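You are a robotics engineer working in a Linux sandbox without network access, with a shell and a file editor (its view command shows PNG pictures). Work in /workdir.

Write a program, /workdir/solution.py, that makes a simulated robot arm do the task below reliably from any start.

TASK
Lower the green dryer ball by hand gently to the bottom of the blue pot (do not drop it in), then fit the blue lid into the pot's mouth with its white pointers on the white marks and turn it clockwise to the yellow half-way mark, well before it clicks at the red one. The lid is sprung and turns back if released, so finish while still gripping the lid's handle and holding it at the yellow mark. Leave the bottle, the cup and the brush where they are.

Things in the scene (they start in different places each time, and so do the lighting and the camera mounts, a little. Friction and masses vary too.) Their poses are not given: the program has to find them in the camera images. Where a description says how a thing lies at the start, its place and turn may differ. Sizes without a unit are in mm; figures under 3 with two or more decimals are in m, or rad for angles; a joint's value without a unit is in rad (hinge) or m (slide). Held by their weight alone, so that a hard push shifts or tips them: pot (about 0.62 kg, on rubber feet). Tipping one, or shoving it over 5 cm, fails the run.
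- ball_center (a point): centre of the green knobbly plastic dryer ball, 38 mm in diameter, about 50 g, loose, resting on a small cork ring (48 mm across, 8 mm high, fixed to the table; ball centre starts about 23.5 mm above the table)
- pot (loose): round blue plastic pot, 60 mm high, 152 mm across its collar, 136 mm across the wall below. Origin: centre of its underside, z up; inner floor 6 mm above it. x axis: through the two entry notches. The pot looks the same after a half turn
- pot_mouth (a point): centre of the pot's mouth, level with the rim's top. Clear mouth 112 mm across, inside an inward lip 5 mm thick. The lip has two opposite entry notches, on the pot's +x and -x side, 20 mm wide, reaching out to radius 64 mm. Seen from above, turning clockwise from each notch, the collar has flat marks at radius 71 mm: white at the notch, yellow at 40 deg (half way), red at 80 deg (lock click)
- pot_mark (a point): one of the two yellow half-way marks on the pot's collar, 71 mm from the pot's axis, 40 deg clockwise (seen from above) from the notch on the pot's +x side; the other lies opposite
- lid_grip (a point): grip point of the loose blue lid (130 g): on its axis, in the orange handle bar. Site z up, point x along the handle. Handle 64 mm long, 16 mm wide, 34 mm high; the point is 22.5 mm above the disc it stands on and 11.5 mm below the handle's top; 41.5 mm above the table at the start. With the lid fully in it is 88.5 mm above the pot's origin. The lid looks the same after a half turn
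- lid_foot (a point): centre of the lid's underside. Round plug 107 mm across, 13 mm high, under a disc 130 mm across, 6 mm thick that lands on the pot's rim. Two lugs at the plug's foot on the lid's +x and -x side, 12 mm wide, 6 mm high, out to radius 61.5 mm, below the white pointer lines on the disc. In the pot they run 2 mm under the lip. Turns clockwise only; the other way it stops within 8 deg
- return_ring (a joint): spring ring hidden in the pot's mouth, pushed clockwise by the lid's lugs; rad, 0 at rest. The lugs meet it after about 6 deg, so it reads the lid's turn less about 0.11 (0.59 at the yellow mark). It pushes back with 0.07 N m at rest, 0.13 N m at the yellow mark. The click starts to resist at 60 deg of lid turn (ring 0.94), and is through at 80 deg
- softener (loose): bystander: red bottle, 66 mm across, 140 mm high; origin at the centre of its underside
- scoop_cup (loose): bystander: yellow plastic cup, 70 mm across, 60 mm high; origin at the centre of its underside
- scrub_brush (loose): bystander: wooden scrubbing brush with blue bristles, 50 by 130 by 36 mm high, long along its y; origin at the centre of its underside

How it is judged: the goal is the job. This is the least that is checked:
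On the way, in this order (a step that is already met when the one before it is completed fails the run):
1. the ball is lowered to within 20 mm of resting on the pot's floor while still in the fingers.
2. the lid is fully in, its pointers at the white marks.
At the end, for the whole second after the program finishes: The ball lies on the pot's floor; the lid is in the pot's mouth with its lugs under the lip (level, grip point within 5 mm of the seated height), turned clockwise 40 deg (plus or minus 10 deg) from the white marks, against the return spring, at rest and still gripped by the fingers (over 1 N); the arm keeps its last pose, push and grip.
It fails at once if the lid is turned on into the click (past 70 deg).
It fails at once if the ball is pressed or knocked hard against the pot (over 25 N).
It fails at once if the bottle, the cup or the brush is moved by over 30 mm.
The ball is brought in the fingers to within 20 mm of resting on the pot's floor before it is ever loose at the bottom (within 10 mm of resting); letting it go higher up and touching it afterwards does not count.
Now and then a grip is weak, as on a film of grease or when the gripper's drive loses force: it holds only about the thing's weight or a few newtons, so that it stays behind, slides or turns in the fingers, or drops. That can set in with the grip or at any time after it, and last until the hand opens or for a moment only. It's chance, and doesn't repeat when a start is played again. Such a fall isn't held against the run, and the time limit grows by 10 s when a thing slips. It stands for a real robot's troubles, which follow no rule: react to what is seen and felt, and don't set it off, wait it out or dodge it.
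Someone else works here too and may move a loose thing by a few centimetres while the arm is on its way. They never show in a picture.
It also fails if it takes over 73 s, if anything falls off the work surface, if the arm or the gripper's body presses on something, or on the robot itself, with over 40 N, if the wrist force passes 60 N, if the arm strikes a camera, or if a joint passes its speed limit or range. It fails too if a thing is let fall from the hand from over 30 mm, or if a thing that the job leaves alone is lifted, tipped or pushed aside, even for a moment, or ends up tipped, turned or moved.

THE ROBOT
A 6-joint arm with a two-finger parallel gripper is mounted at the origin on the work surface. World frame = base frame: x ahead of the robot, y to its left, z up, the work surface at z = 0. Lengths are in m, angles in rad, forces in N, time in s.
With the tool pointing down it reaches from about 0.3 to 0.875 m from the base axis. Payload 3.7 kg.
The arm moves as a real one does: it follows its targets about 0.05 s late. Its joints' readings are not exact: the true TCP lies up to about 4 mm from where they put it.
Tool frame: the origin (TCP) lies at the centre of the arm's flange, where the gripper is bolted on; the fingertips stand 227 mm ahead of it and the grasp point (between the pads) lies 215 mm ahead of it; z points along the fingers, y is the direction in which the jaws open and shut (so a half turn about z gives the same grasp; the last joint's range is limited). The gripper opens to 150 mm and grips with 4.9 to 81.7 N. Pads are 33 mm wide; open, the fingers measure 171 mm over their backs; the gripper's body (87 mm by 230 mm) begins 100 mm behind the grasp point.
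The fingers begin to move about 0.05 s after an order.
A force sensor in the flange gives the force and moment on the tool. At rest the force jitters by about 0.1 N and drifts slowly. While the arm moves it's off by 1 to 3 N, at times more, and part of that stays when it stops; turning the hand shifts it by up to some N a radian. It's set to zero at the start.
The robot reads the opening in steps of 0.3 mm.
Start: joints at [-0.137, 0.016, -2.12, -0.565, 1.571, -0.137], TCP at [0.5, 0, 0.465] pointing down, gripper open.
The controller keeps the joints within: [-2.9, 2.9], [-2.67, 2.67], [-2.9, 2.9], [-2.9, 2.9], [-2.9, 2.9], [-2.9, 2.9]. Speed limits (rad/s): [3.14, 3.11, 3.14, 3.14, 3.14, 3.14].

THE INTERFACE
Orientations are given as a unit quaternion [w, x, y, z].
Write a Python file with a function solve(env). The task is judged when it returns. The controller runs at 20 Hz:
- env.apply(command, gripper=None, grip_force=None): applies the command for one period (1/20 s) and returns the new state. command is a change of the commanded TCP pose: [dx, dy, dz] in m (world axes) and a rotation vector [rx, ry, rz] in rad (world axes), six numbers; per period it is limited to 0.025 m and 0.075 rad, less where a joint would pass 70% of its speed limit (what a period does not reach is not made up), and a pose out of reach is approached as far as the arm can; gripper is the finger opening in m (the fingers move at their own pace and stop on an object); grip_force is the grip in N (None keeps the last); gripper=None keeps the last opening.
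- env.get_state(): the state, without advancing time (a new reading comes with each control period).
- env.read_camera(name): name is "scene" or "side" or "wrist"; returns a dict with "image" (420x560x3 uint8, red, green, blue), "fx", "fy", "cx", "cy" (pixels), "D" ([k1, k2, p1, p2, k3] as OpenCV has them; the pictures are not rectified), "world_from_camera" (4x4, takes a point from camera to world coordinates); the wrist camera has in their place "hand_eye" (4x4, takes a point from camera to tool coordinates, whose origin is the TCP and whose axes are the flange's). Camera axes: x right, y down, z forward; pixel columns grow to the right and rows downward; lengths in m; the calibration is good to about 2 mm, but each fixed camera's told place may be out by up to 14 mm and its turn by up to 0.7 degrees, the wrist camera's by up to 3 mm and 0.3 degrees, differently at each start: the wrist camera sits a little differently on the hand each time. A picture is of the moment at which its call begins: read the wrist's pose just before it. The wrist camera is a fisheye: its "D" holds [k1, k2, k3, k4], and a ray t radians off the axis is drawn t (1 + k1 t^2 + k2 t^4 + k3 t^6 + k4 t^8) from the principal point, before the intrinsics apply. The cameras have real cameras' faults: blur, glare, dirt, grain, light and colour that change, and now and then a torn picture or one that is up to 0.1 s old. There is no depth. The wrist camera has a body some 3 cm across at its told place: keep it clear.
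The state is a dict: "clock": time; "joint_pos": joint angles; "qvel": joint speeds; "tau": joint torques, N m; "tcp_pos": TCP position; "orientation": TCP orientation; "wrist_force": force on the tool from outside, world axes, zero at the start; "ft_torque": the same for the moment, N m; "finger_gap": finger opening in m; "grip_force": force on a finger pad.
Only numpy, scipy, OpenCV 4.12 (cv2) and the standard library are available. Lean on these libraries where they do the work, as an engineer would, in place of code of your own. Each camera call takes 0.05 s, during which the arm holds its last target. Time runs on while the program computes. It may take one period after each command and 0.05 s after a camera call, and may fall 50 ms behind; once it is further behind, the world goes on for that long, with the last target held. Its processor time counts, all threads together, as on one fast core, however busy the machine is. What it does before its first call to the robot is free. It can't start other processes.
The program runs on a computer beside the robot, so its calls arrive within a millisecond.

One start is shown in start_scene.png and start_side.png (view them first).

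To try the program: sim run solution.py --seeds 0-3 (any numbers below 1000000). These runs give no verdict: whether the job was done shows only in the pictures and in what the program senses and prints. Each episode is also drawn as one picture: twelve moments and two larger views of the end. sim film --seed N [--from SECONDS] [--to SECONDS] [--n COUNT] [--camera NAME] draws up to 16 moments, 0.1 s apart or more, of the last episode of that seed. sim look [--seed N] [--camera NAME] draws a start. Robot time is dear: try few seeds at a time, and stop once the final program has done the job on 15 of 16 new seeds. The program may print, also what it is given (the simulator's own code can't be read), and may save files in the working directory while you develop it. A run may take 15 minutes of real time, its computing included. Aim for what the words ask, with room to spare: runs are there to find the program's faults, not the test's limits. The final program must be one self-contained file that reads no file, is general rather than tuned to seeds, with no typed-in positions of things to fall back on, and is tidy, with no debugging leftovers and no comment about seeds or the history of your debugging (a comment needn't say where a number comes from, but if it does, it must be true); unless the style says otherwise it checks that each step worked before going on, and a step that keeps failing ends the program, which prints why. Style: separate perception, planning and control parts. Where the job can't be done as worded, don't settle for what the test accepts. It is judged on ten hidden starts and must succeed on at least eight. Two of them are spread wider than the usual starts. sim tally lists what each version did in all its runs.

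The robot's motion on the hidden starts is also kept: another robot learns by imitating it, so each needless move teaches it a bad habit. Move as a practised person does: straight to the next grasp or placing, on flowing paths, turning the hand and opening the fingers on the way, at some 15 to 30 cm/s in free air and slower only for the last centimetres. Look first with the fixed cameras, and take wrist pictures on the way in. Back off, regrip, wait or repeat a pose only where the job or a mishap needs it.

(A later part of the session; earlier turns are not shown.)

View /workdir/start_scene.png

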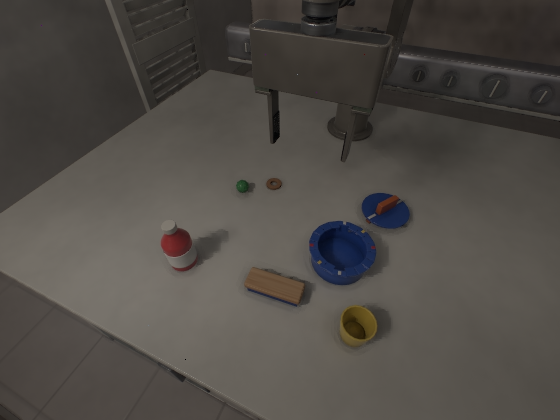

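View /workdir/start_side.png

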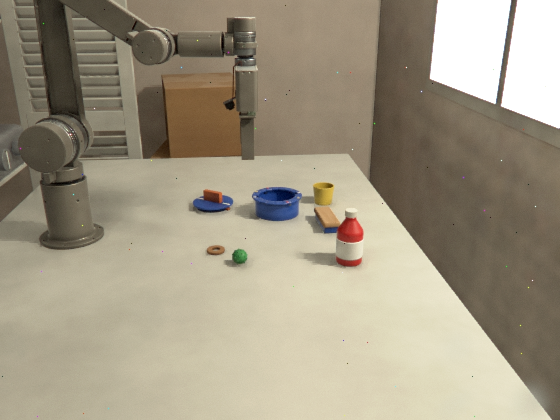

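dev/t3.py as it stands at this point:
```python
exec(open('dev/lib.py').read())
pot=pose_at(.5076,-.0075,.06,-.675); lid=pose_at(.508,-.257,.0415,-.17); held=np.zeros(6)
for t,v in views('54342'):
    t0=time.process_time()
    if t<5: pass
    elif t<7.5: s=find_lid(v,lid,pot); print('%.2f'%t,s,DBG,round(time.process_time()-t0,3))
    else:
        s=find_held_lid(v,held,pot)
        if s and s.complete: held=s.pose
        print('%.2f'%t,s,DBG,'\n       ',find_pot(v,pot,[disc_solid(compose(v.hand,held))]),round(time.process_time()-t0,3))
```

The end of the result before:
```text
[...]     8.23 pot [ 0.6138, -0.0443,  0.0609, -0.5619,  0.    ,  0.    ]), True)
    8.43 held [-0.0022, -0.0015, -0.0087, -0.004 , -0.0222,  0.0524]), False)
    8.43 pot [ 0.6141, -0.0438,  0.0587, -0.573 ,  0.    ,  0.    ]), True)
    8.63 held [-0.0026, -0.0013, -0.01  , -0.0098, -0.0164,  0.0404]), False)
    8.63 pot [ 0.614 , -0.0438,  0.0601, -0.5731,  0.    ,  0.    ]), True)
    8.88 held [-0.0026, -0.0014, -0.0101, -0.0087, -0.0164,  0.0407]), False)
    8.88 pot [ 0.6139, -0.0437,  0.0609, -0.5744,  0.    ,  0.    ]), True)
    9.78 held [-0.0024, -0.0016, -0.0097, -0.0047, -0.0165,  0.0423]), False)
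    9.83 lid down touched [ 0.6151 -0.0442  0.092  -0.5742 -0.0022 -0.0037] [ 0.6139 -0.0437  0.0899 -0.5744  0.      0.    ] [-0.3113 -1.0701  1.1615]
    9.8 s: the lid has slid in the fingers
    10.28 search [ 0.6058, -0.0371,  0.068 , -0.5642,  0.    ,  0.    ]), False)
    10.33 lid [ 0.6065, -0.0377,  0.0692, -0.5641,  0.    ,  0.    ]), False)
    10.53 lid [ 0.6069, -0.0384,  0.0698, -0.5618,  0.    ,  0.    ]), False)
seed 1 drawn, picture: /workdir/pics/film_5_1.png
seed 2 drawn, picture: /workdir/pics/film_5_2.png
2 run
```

```bash
cd /workdir; ls -t dev/data | head -3; sim film --seed 2 --from 7.0 --to 10.7 --n 16 --camera side; python3 -c "
exec(open('dev/lib.py').read())
dump('6ac5d',10.2,13)"
```

View /workdir/pics/film_5_1.png

```text
6ac5d.pkl
54342.pkl
cap1.pkl
picture: /workdir/pics/part_0_2.png
10.22 d [-0.   0.  -0.9] err [ 0.3 -0.4  1.8] z 110.8 yaw 35.7 F [ 2.3  2.6 -2.1] M [ 0.014 -0.012  0.033] 15.9 40.0
10.28 d [-0.  0. -0.] err [ 0.1 -0.4  0.1] z 109.1 yaw 35.7 F [ 2.1  2.3 -2. ] M [0.015 0.002 0.03 ] 15.9 40.0
10.28 wrist
10.38 d [ 0.   0.  -0.6] err [ 0.1 -0.4  0.5] z 108.9 yaw 35.7 F [ 2.3  2.9 -1.4] M [0.013 0.002 0.035] 15.9 40.0
10.43 d [ 0.   0.  -1.2] err [ 0.3 -0.4  2.1] z 109.2 yaw 35.6 F [ 2.2  3.1 -0.5] M [ 0.022 -0.017  0.032] 15.9 40.0
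10.47 d [ 0.   0.  -1.2] err [ 0.4 -0.4  2.9] z 108.9 yaw 35.6 F [ 2.8  3.4 -0.6] M [ 0.029 -0.04   0.041] 15.9 40.0
10.53 d [ 0.   0.  -1.2] err [ 0.4 -0.4  2.9] z 107.7 yaw 35.6 F [ 2.1  3.2 -0.9] M [ 0.023 -0.025  0.045] 15.9 40.0
10.57 d [ 0.   0.  -1.2] err [ 0.3 -0.4  2.5] z 106.1 yaw 35.6 F [ 2.2  3.2 -1.7] M [0.021 0.001 0.037] 15.9 40.0
10.62 d [ 0.   0.  -1.2] err [ 0.2 -0.4  2.1] z 104.5 yaw 35.6 F [ 2.9  2.6 -2.3] M [0.013 0.01  0.029] 15.9 40.0
10.68 d [ 0.   0.  -1.2] err [ 0.2 -0.4  1.9] z 103.0 yaw 35.6 F [ 1.9  2.6 -1.4] M [0.015 0.003 0.042] 15.9 40.0
10.72 d [ 0.   0.  -1.2] err [ 0.2 -0.4  1.8] z 101.7 yaw 35.6 F [ 2.4  2.5 -1.5] M [ 0.021 -0.007  0.03 ] 15.9 40.0
10.78 d [ 0.   0.  -1.2] err [ 0.2 -0.4  1.7] z 100.5 yaw 35.6 F [ 1.9  2.9 -0.9] M [ 0.022 -0.019  0.028] 15.9 40.0
10.82 d [ 0.   0.  -1.2] err [ 0.2 -0.4  1.7] z 99.3 yaw 35.6 F [ 2.4  3.5 -0.9] M [ 0.027 -0.02   0.037] 15.9 40.0
10.88 d [ 0.   0.  -1.2] err [ 0.3 -0.4  1.7] z 98.1 yaw 35.6 F [ 2.7  3.3 -1. ] M [ 0.025 -0.011  0.03 ] 15.9 40.0
10.93 d [ 0.   0.  -1.2] err [ 0.2 -0.4  1.7] z 96.9 yaw 35.6 F [ 2.4  2.9 -1.6] M [ 0.018 -0.003  0.036] 15.9 40.0
10.97 d [ 0.   0.  -1.2] err [ 0.2 -0.3  1.7] z 95.7 yaw 35.6 F [ 2.5  3.2 -0.7] M [ 0.025 -0.006  0.037] 15.9 40.0
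11.03 d [ 0.   0.  -1.2] err [ 0.2 -0.3  1.7] z 94.5 yaw 35.6 F [ 2.4  3.3 -1.3] M [ 0.022 -0.01   0.035] 15.9 40.0
11.07 d [ 0.   0.  -1.2] err [ 0.2 -0.2  1.7] z 93.3 yaw 35.6 F [ 2.2  3.3 -0.9] M [ 0.034 -0.004  0.036] 15.9 40.0
11.12 d [ 0.   0.  -1.2] err [ 0.2 -0.1  1.7] z 92.1 yaw 35.6 F [ 2.4  3.1 -1.9] M [0.023 0.01  0.03 ] 15.9 40.0
11.18 d [ 0.   0.  -1.2] err [ 0.2 -0.1  1.7] z 90.9 yaw 35.6 F [ 2.2  2.8 -0.8] M [ 0.034 -0.012  0.032] 15.9 40.0
11.22 d [ 0.   0.  -1.2] err [ 0.2 -0.1  1.7] z 89.7 yaw 35.6 F [ 1.8  2.4 -1.2] M [ 0.024 -0.007  0.021] 15.9 40.0
11.28 d [ 0.   0.  -0.8] err [ 0.3 -0.   1.9] z 89.1 yaw 35.6 F [-5.2  1.7 19.5] M [-0.349  2.03   0.059] 15.9 40.0
11.32 d [0.  0.  1.9] err [0.4 0.  0. ] z 89.1 yaw 35.6 F [-1.6  1.4 10.9] M [-0.403  1.19   0.038] 15.9 40.0
11.32 wrist
11.43 d [ 0. -0.  0.] err [ 0.  -0.   0.1] z 89.2 yaw 35.5 F [ 2.5  2.7 -1.1] M [ 0.013 -0.025  0.04 ] 15.9 40.0
11.47 d [ 0. -0.  0.] err [ 0.  -0.   0.1] z 89.2 yaw 35.1 F [ 2.8  2.4 -0.4] M [ 0.049 -0.092  0.04 ] 15.9 40.0
11.53 d [ 0. -0.  0.] err [ 0.  -0.   0.1] z 89.1 yaw 34.6 F [2.9 2.7 0.2] M [ 0.071 -0.168  0.055] 15.9 40.0
11.57 d [ 0. -0.  0.] err [0.  0.  0.1] z 89.1 yaw 33.7 F [ 2.5  3.  -0. ] M [ 0.076 -0.141  0.063] 15.9 40.0
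11.62 d [ 0. -0.  0.] err [-0.   0.   0.1] z 89.2 yaw 32.5 F [ 2.1  2.5 -0.5] M [ 0.066 -0.112  0.053] 15.9 40.0
11.68 d [ 0. -0.  0.] err [-0.   0.   0.1] z 89.2 yaw 30.9 F [ 1.9  2.2 -0.8] M [ 0.081 -0.09   0.055] 15.9 40.0
11.72 d [ 0. -0.  0.] err [-0.   0.1  0.1] z 89.2 yaw 29.0 F [ 1.9  2.4 -0.1] M [ 0.126 -0.074  0.162] 15.9 40.0
11.78 d [ 0. -0.  0.] err [-0.   0.1  0.1] z 89.2 yaw 27.0 F [ 1.4  2.9 -0.4] M [ 0.18  -0.042  0.16 ] 15.9 40.0
11.82 d [ 0. -0.  0.] err [-0.1  0.1  0.1] z 89.2 yaw 25.0 F [1.3 2.7 0.6] M [ 0.218 -0.046  0.153] 15.9 40.0
11.88 d [ 0. -0.  0.] err [-0.1  0.1  0.1] z 89.2 yaw 23.0 F [1.2 2.7 0.5] M [ 0.25  -0.023  0.162] 15.9 40.0
11.93 d [ 0. -0.  0.] err [-0.1  0.2  0.1] z 89.2 yaw 20.9 F [1.6 2.6 0.9] M [ 0.288 -0.01   0.161] 15.9 40.0
11.97 d [ 0. -0.  0.] err [-0.1  0.2  0.1] z 89.2 yaw 18.9 F [1.2 2.  1.1] M [ 0.339 -0.013  0.169] 15.9 40.0
12.03 d [ 0. -0.  0.] err [-0.1  0.2  0.1] z 89.2 yaw 16.9 F [1.6 2.4 0.9] M [0.375 0.007 0.183] 15.9 40.0
12.07 d [ 0. -0.  0.] err [-0.1  0.2  0.1] z 89.2 yaw 14.9 F [1.3 3.1 0.5] M [0.415 0.007 0.184] 15.9 40.0
12.12 d [ 0. -0.  0.] err [-0.1  0.3  0.1] z 89.2 yaw 12.9 F [1.  3.1 0.5] M [0.466 0.03  0.187] 15.9 40.0
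12.18 d [ 0. -0.  0.] err [-0.1  0.3  0.1] z 89.2 yaw 10.9 F [0.3 3.3 0.8] M [0.501 0.03  0.199] 15.9 40.0
12.22 d [ 0. -0.  0.] err [-0.1  0.3  0.1] z 89.2 yaw 8.9 F [-0.5  3.9  2.3] M [0.545 0.012 0.208] 15.9 40.0
12.28 d [ 0. -0.  0.] err [-0.1  0.3  0.1] z 89.2 yaw 6.9 F [-0.   3.3  1.4] M [0.588 0.012 0.195] 15.9 40.0
12.32 d [ 0. -0.  0.] err [-0.1  0.4  0.1] z 89.2 yaw 4.8 F [0.6 2.2 1.1] M [ 0.542 -0.039  0.178] 15.9 40.0
12.38 d [ 0. -0.  0.] err [-0.1  0.4  0.1] z 89.2 yaw 2.8 F [-0.3  1.2  0.4] M [ 0.249 -0.07   0.186] 15.9 40.0
12.43 d [ 0. -0.  0.] err [-0.1  0.4  0.1] z 89.2 yaw 0.9 F [-0.1  1.3  1.7] M [ 0.233 -0.115  0.181] 15.9 40.0
12.47 d [-0. -0.  0.] err [-0.1  0.4  0.1] z 89.2 yaw -0.8 F [0.  1.5 1. ] M [ 0.233 -0.127  0.185] 15.9 40.0
12.53 d [-0. -0.  0.] err [-0.1  0.4  0.1] z 89.2 yaw -2.2 F [-0.2  1.4  1.5] M [ 0.234 -0.14   0.191] 15.9 40.0
12.57 d [-0. -0.  0.] err [-0.1  0.4  0.1] z 89.2 yaw -3.2 F [-0.2  1.8  1.4] M [ 0.276 -0.134  0.177] 15.9 40.0
12.62 d [-0. -0.  0.] err [-0.1  0.4  0.2] z 89.2 yaw -3.7 F [0.1 2.1 0.5] M [ 0.348 -0.148  0.18 ] 15.9 40.0
12.68 d [-0. -0.  0.] err [-0.1  0.4  0.2] z 89.2 yaw -4.1 F [0.3 2.6 0.5] M [ 0.42  -0.197  0.16 ] 15.9 40.0
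12.72 d [0. 0. 0.] err [-0.1  0.4  0.2] z 89.3 yaw -4.3 F [-0.1  1.9 -0.5] M [ 0.392 -0.167  0.129] 15.9 40.0
12.78 d [0. 0. 0.] err [-0.1  0.4  0.3] z 89.3 yaw -4.4 F [-0.2  2.  -0.8] M [ 0.366 -0.122  0.131] 15.9 40.0
12.82 d [0. 0. 0.] err [-0.1  0.4  0.3] z 89.3 yaw -4.4 F [-0.3  1.8 -1. ] M [ 0.311 -0.082  0.119] 15.9 40.0
12.82 wrist
```

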